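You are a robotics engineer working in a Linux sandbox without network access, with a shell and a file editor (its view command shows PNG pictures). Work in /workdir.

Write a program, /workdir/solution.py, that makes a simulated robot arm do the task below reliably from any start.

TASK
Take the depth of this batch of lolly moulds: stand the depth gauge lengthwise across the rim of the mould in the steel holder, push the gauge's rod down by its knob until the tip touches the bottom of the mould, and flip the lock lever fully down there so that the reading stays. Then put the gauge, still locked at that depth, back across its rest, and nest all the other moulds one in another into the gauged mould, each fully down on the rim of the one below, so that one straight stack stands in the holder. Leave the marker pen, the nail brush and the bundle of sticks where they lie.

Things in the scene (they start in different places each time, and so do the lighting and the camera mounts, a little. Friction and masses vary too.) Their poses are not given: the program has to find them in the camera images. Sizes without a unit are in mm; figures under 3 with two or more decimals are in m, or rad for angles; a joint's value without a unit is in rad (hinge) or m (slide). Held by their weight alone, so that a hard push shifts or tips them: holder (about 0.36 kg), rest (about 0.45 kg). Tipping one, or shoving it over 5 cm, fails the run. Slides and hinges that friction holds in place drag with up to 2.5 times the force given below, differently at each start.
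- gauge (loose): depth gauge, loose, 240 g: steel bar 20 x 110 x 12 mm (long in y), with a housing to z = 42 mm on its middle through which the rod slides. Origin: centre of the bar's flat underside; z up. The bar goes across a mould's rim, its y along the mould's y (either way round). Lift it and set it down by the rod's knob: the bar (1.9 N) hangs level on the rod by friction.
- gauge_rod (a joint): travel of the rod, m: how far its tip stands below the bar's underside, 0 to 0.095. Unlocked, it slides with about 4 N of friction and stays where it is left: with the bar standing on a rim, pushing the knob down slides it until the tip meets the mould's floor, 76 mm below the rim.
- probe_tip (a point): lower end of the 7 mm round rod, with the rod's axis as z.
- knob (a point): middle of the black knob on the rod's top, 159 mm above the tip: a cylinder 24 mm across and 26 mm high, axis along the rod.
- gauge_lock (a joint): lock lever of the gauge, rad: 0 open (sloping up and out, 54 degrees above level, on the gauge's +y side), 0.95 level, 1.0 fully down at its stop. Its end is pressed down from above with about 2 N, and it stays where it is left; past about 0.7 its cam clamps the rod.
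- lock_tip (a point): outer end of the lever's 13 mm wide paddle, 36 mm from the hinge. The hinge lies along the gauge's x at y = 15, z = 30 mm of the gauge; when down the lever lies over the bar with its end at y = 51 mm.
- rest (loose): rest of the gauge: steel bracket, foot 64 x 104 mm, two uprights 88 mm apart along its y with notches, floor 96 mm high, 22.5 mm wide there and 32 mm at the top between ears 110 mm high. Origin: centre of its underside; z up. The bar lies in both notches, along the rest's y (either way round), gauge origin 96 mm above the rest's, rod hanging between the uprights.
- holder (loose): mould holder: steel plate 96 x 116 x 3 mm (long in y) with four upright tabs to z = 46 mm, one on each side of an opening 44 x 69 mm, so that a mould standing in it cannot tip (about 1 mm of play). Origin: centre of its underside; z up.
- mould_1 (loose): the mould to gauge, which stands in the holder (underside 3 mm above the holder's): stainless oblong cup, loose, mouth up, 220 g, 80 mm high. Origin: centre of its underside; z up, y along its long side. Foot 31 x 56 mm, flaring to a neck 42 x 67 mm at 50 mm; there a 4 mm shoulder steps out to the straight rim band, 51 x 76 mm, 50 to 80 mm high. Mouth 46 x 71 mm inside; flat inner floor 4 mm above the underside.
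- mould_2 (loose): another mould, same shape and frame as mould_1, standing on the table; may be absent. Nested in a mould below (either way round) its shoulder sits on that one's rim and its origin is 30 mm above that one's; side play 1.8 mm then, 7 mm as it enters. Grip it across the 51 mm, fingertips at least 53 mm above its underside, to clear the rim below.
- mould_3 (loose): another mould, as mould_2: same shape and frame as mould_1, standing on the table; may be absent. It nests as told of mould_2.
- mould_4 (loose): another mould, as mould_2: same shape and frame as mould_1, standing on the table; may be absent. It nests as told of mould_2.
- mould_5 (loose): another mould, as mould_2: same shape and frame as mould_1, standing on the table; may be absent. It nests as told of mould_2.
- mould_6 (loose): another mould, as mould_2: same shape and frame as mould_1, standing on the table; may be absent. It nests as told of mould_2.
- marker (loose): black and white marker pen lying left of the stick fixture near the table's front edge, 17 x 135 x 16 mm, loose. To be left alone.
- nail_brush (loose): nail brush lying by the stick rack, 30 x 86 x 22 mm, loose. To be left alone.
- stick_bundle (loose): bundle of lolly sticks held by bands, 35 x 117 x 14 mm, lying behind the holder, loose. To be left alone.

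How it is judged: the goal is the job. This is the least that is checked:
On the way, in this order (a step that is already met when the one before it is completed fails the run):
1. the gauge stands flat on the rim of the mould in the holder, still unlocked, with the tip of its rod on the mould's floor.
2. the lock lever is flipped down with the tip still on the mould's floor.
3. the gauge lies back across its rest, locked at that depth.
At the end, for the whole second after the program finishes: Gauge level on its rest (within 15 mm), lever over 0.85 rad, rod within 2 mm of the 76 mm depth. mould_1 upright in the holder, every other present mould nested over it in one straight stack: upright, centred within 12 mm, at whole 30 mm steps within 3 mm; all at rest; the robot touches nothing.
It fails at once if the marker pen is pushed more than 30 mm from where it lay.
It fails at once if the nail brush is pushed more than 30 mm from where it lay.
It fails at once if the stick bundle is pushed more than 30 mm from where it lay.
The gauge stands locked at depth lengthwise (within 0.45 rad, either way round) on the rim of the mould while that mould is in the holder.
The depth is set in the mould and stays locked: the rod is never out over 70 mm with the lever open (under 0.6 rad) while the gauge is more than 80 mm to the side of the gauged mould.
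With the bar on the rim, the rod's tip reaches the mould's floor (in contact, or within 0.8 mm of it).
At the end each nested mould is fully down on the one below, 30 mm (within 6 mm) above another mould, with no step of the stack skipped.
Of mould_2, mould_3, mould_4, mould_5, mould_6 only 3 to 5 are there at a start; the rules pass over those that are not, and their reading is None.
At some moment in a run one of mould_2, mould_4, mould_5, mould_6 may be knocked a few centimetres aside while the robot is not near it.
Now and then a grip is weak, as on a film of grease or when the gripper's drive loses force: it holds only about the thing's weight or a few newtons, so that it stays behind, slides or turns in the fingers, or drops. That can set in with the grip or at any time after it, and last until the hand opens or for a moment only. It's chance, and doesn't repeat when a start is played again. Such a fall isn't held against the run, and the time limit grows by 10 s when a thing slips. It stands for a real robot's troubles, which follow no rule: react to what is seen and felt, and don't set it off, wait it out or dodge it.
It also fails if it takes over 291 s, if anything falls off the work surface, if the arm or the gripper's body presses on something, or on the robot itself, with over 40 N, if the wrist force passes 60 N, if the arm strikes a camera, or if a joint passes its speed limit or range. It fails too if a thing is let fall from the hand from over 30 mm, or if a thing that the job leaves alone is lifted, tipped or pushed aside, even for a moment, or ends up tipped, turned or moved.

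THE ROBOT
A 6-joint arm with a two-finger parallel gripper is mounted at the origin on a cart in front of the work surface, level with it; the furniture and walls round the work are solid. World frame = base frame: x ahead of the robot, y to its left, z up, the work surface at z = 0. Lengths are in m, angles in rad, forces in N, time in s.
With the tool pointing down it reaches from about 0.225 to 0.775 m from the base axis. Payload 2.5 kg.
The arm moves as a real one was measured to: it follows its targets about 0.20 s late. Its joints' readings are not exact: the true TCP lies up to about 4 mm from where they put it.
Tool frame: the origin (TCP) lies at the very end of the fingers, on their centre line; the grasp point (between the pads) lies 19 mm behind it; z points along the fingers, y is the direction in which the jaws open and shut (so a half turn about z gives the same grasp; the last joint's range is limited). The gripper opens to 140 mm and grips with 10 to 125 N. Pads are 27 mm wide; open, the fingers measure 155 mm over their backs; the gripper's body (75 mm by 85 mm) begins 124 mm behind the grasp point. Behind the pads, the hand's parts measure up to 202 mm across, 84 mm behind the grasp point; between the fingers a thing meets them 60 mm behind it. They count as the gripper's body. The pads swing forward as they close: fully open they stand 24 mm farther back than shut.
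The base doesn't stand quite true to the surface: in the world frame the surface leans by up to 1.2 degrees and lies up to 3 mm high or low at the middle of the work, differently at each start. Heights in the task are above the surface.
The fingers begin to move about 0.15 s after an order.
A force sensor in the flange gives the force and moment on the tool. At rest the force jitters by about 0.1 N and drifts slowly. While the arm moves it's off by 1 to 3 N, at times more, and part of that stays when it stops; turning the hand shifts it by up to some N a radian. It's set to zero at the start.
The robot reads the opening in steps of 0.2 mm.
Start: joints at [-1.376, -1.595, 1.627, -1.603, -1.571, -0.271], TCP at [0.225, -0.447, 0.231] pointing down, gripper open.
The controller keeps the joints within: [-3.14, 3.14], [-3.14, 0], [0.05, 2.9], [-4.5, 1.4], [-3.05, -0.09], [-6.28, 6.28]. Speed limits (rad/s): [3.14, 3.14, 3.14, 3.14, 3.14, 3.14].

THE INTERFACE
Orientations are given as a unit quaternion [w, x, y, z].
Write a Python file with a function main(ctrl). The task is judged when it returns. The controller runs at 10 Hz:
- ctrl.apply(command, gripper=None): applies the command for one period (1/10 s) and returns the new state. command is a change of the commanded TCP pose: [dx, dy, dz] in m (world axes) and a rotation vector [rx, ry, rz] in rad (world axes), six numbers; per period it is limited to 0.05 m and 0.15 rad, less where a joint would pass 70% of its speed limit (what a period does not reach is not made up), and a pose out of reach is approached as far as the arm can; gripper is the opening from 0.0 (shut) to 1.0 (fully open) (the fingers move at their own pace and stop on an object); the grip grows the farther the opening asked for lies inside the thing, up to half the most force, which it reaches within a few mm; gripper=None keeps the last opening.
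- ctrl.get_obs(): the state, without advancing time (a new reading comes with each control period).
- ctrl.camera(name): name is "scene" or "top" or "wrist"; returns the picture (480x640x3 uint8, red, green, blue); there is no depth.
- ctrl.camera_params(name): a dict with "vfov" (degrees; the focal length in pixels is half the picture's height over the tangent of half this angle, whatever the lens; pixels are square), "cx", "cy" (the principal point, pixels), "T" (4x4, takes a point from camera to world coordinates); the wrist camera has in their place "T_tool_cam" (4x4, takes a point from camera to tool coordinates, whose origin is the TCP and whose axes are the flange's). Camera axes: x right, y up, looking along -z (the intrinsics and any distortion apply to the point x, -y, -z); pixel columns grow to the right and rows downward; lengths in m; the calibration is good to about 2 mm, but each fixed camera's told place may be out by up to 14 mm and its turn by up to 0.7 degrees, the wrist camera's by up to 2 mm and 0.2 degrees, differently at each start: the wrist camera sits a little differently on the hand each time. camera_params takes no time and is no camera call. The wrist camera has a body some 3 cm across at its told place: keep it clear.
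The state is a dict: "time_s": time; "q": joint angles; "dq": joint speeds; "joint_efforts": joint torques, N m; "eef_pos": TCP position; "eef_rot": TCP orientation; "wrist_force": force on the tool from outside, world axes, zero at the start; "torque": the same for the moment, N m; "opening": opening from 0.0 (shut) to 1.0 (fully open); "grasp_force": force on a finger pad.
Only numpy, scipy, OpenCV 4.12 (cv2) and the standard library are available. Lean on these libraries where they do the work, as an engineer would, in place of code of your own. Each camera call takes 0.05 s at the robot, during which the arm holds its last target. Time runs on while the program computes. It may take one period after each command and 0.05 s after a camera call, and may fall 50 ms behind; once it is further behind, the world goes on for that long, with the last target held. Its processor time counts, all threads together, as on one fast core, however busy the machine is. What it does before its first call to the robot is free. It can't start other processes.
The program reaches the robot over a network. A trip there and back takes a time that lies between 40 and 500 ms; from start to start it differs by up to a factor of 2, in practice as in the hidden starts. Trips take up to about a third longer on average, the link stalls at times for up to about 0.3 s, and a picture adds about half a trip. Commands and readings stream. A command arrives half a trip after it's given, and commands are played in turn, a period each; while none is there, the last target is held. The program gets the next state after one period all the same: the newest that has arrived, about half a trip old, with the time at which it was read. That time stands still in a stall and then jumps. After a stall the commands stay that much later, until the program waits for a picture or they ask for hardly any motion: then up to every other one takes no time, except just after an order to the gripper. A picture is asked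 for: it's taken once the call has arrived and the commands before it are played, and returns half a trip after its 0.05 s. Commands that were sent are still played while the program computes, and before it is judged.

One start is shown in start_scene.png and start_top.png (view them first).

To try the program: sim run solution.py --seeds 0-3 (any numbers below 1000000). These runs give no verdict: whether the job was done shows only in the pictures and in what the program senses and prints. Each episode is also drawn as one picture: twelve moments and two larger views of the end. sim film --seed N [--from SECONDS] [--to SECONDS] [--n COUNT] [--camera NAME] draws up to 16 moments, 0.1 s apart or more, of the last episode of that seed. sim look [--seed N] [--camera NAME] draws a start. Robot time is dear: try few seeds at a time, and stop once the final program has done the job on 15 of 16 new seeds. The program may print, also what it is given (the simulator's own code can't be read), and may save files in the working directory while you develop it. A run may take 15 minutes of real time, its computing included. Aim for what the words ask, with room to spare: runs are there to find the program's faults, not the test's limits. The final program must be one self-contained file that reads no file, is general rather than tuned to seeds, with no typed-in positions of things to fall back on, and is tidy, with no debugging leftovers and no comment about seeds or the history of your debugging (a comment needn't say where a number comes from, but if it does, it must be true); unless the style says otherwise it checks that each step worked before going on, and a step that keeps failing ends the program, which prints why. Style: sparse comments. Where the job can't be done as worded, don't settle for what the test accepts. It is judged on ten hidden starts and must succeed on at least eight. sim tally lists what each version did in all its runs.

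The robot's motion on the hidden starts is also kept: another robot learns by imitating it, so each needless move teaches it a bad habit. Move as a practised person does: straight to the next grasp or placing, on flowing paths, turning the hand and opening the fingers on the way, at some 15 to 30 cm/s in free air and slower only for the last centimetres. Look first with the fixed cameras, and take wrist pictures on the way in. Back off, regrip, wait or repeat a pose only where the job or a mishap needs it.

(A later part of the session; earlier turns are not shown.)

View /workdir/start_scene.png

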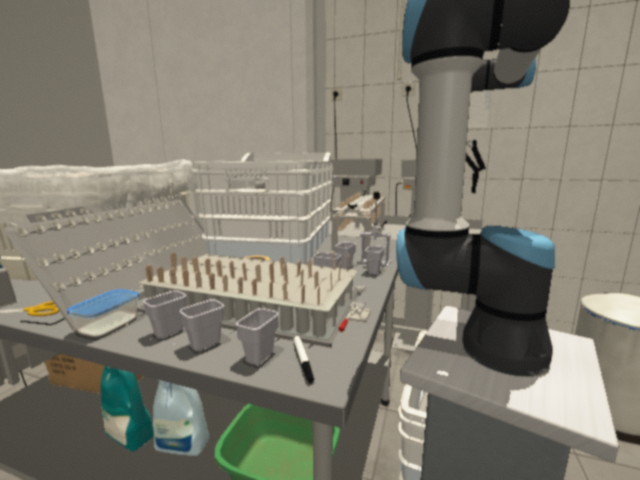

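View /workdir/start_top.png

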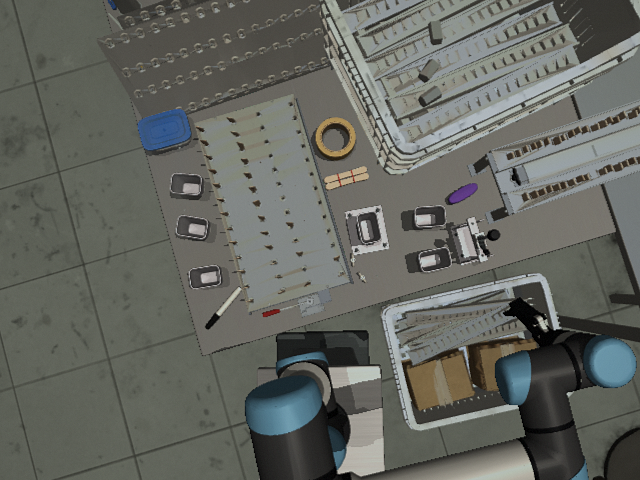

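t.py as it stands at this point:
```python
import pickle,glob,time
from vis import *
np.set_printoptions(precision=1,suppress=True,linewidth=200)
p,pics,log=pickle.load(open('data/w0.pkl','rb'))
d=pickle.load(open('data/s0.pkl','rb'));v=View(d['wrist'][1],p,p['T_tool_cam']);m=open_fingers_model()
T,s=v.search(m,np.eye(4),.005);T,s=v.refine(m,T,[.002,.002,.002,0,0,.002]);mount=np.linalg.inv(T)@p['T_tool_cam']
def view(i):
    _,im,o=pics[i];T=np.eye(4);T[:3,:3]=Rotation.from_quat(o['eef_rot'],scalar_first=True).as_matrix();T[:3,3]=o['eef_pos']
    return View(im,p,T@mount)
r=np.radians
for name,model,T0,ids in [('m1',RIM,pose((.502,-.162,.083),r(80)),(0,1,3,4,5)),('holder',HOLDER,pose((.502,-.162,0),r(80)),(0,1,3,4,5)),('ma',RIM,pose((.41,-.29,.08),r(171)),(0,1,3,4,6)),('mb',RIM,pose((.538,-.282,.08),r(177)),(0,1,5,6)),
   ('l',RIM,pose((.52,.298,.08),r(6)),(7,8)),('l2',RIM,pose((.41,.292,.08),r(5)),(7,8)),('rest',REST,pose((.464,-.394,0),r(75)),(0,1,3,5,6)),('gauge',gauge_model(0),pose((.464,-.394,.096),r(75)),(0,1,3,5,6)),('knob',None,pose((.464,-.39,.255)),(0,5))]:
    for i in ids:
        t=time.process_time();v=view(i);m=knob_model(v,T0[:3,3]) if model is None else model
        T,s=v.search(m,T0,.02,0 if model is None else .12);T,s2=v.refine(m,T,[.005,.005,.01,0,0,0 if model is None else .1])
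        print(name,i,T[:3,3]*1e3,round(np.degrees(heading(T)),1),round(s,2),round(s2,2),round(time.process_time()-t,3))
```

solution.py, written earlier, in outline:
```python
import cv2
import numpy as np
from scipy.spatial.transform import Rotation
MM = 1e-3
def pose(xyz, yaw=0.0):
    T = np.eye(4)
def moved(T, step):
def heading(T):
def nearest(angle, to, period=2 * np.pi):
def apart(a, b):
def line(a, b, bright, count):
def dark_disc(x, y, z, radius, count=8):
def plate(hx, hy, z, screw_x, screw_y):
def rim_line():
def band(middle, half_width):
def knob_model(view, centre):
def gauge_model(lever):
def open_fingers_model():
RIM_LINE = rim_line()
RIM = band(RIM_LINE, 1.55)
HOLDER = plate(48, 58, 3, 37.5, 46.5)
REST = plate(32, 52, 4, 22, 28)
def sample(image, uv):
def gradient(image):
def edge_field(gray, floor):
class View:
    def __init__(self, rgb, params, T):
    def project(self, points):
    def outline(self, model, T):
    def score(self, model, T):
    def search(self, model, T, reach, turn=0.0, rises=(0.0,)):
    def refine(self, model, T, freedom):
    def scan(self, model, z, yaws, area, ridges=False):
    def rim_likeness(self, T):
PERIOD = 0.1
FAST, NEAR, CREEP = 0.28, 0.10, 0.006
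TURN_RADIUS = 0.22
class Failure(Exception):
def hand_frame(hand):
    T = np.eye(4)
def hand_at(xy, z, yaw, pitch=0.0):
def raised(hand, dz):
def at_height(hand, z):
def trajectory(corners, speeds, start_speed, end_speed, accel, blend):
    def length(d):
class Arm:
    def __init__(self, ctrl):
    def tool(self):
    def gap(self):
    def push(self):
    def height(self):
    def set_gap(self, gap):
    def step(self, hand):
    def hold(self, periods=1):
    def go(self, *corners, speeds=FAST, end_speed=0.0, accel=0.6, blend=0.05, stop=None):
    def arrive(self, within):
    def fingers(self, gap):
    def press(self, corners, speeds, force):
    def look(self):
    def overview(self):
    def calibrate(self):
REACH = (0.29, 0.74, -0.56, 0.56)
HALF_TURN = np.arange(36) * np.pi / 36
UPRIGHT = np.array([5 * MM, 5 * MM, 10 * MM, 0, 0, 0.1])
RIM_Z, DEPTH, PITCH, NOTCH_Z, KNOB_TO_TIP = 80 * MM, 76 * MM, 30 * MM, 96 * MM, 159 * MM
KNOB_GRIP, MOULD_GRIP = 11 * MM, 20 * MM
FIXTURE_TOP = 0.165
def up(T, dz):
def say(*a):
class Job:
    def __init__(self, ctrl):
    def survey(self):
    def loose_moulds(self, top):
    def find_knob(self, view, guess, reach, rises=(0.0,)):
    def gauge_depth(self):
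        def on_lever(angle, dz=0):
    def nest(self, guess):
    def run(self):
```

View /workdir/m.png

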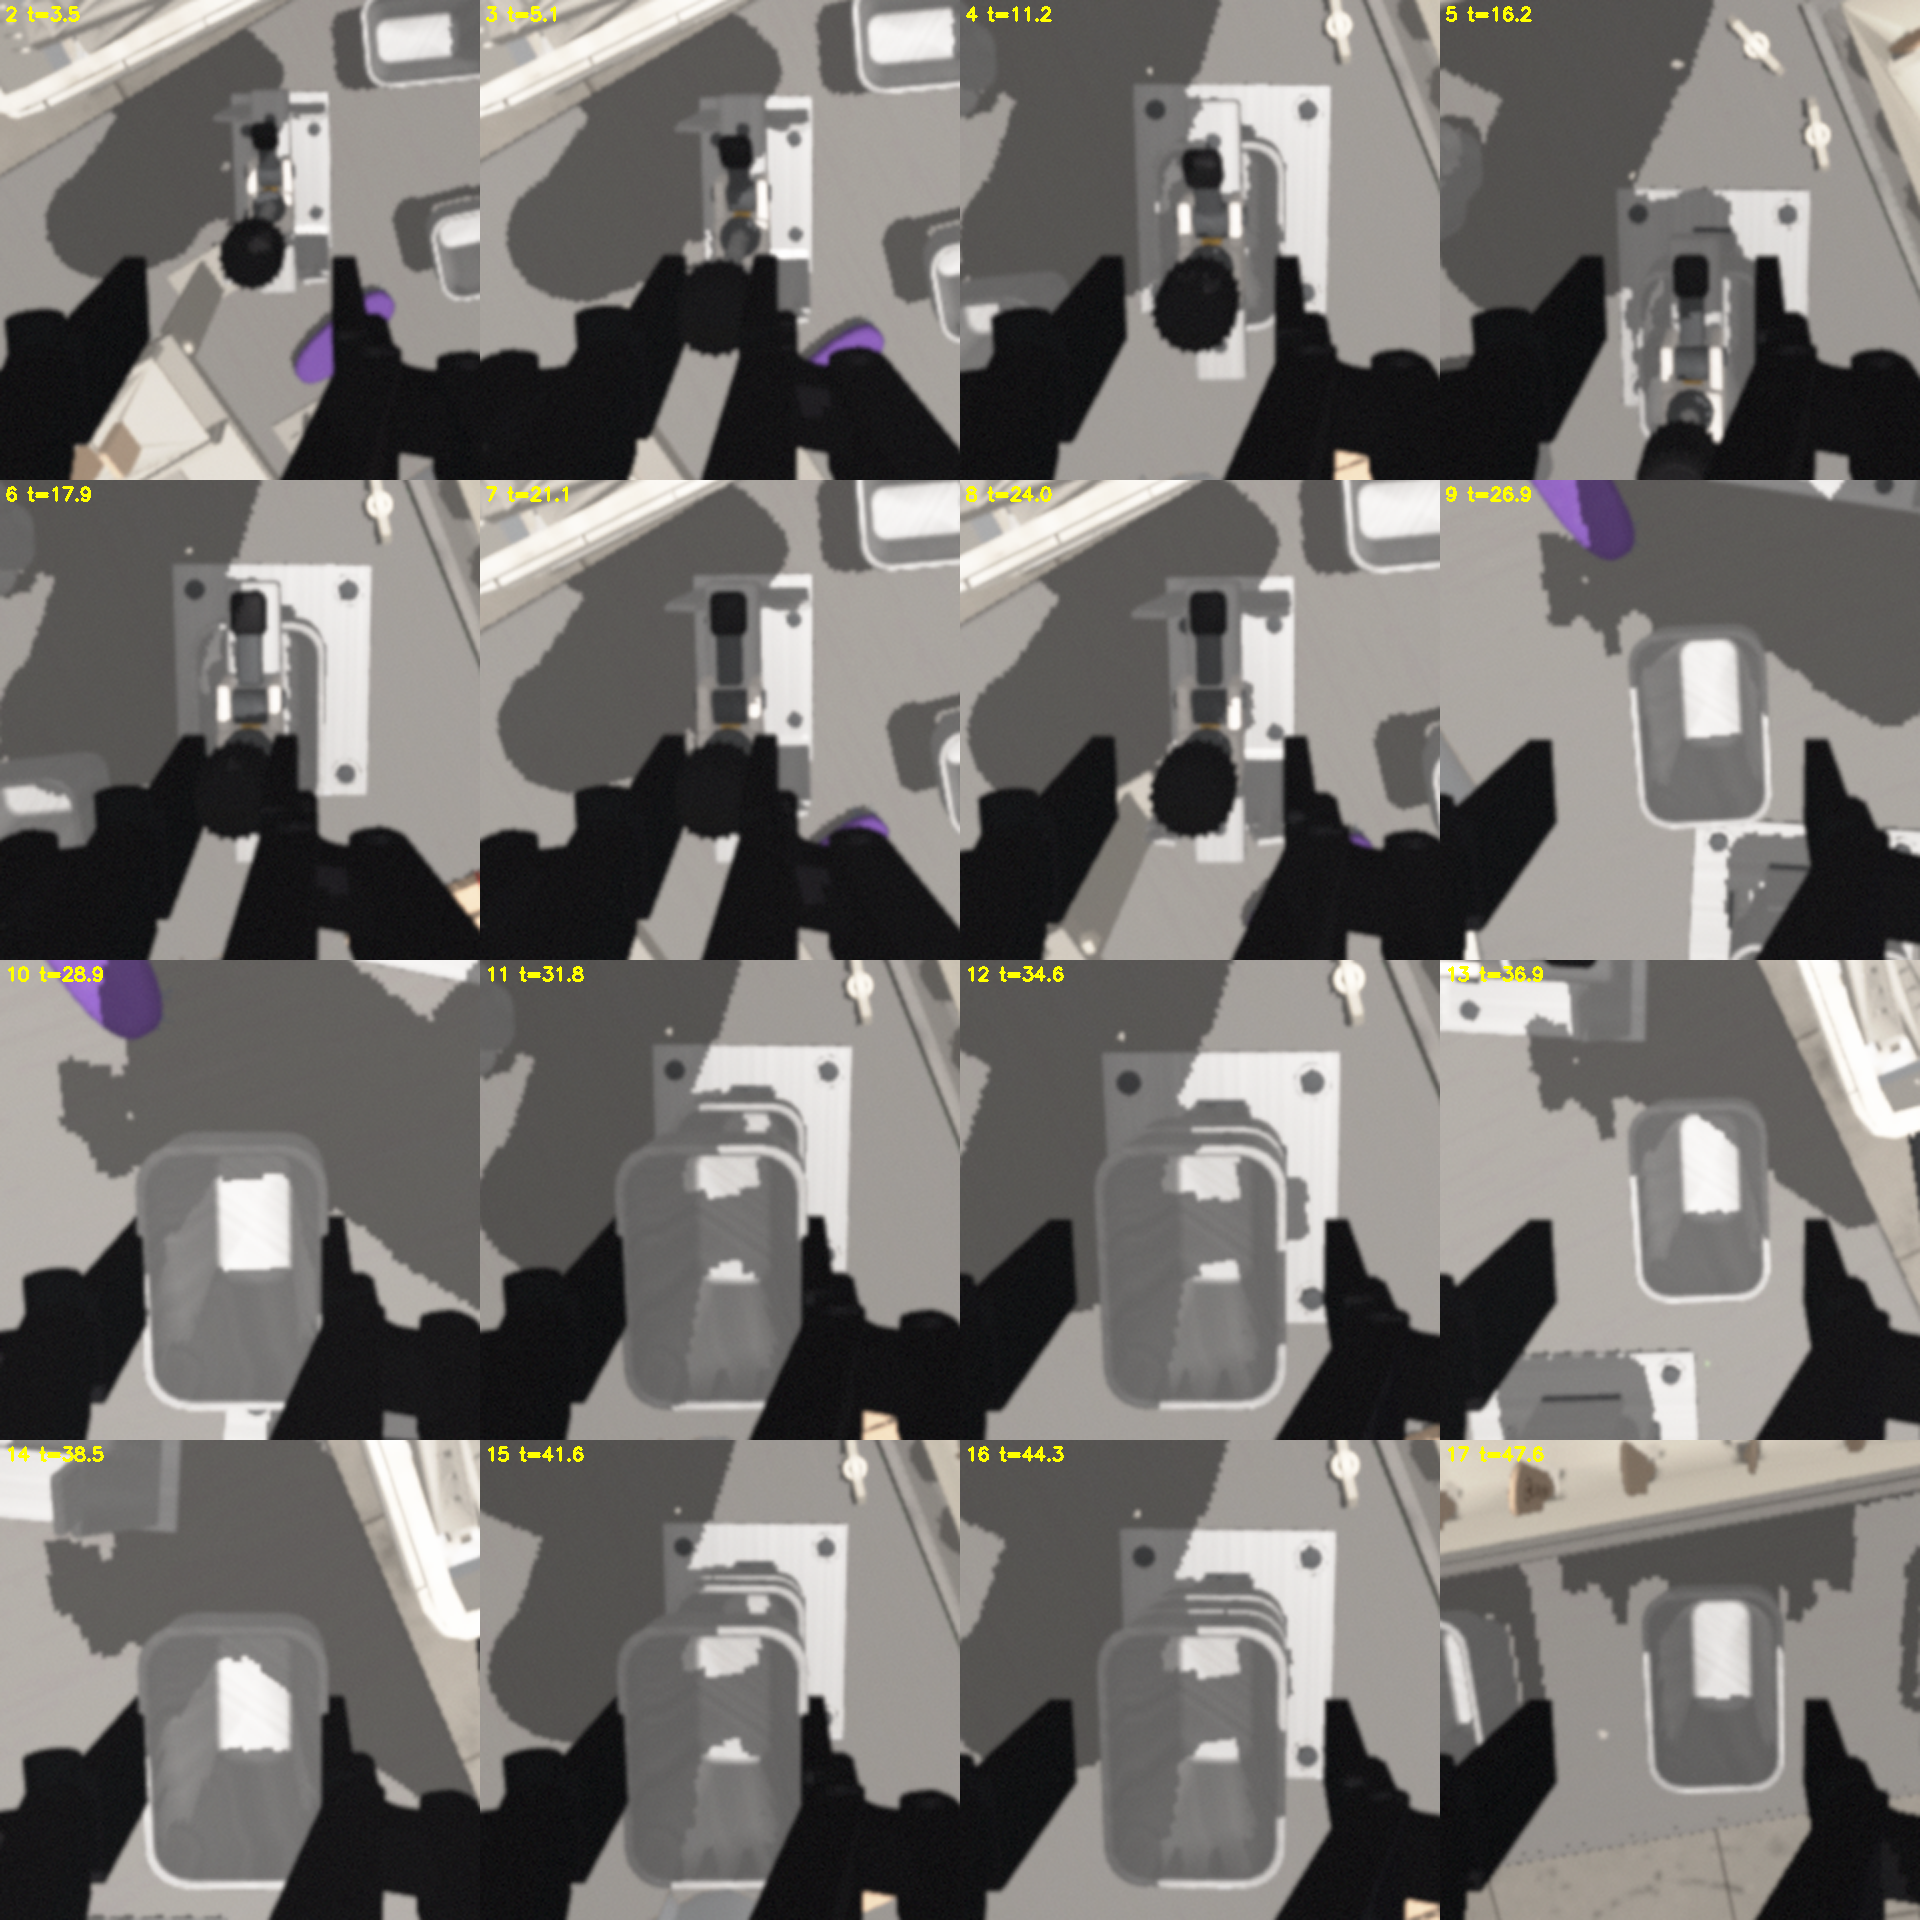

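```bash
cd /workdir; cat > ld.py <<'E'
import pickle,glob,sys
from solution import *
np.set_printoptions(precision=1,suppress=True,linewidth=200)
class Run:
    def __init__(s,key):
        s.p,s.pics,s.log=pickle.load(open(glob.glob(f'data/r_{key}*')[0],'rb'))
        w=s.p['wrist'];v=View(s.pics[1][1],w,w['T_tool_cam']);m=open_fingers_model()
        T,_=v.refine(m,v.search(m,np.eye(4),.005)[0],[.002,.002,.001,0,0,.002]);s.mount=np.linalg.inv(T)@w['T_tool_cam']
    def tool(s,i):
        o=s.pics[i][2];T=pose(o['eef_pos']);T[:3,:3]=Rotation.from_quat(o['eef_rot'],scalar_first=True).as_matrix();return T
    def view(s,i):
        n,im,o,_=s.pics[i];return View(im,s.p[n],s.tool(i)@s.mount if n=='wrist' else s.p[n]['T'])
    def draw(s,i,items,size=100,zoom=3):
        v=s.view(i);c=v.outline(*items[0])[1].mean(0).round().astype(int)
        im=cv2.getRectSubPix(s.pics[i][1][:,:,::-1].copy(),(2*size+1,2*size+1),tuple(map(float,c)));im=cv2.resize(im,None,fx=zoom,fy=zoom,interpolation=cv2.INTER_CUBIC)
        for m,T in items:
            for u in v.outline(m,T)[1]: cv2.circle(im,tuple(((u-c+size+.5)*zoom-.5).round().astype(int)),1,(0,0,255),-1)
        return im
def grid(r,k):
    r=list(r)
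    while len(r)%k: r.append(r[0]*0)
    cv2.imwrite('m.png',np.vstack([np.hstack(r[i:i+k]) for i in range(0,len(r),k)]))
def fmt(T): return np.r_[T[:3,3]*1e3,np.degrees(heading(T))]
E
cat > t.py <<'E'
from ld import *
R=Run('0.3880')
def gm(lever,h=3):
    slope=.95-lever;along=np.array([0,np.cos(slope),np.sin(slope)]);top=np.array([0,-along[2],along[1]])
    at=lambda x,r,t=h:np.array([x,15,30])+r*along+t*top
    parts=[line(at(-4,36),at(4,36),along,5),line(at(-4,21),at(4,21),-along,4),dark_disc(0,0,48,8,12),dark_disc(0,-40,12,3)]
    for s in (-1,1):
        parts+=[line(at(6.5*s,23),at(6.5*s,34),(s,0,0),8),line(at(4.5*s,9,1.5),at(4.5*s,20,1.5),(s,0,0),6),line((10*s,22,12),(10*s,55,12),(-s,0,0),6),line((-10,55*s,12),(10,55*s,12),(0,-s,0),4)]
    return np.vstack(parts)
G=pose((.5,-.161,.084),np.radians(81.4));r=[]
for i,l,T in [(4,0,G),(5,1,G),(6,1,G),(2,0,pose((.4665,-.397,.093),np.radians(76.5))),(8,1,pose((.468,-.397,.093),np.radians(76))),(28,1,pose((.468,-.397,.093),np.radians(76)))]:
    v=R.view(i);K=up(T,.083 if i!=2 else .135);r.append(R.draw(i,[(gm(l),T),(knob_model(v,K[:3,3]),K)],60,6))
grid(r,3)
E
python3 t.py
```

View /workdir/m.png

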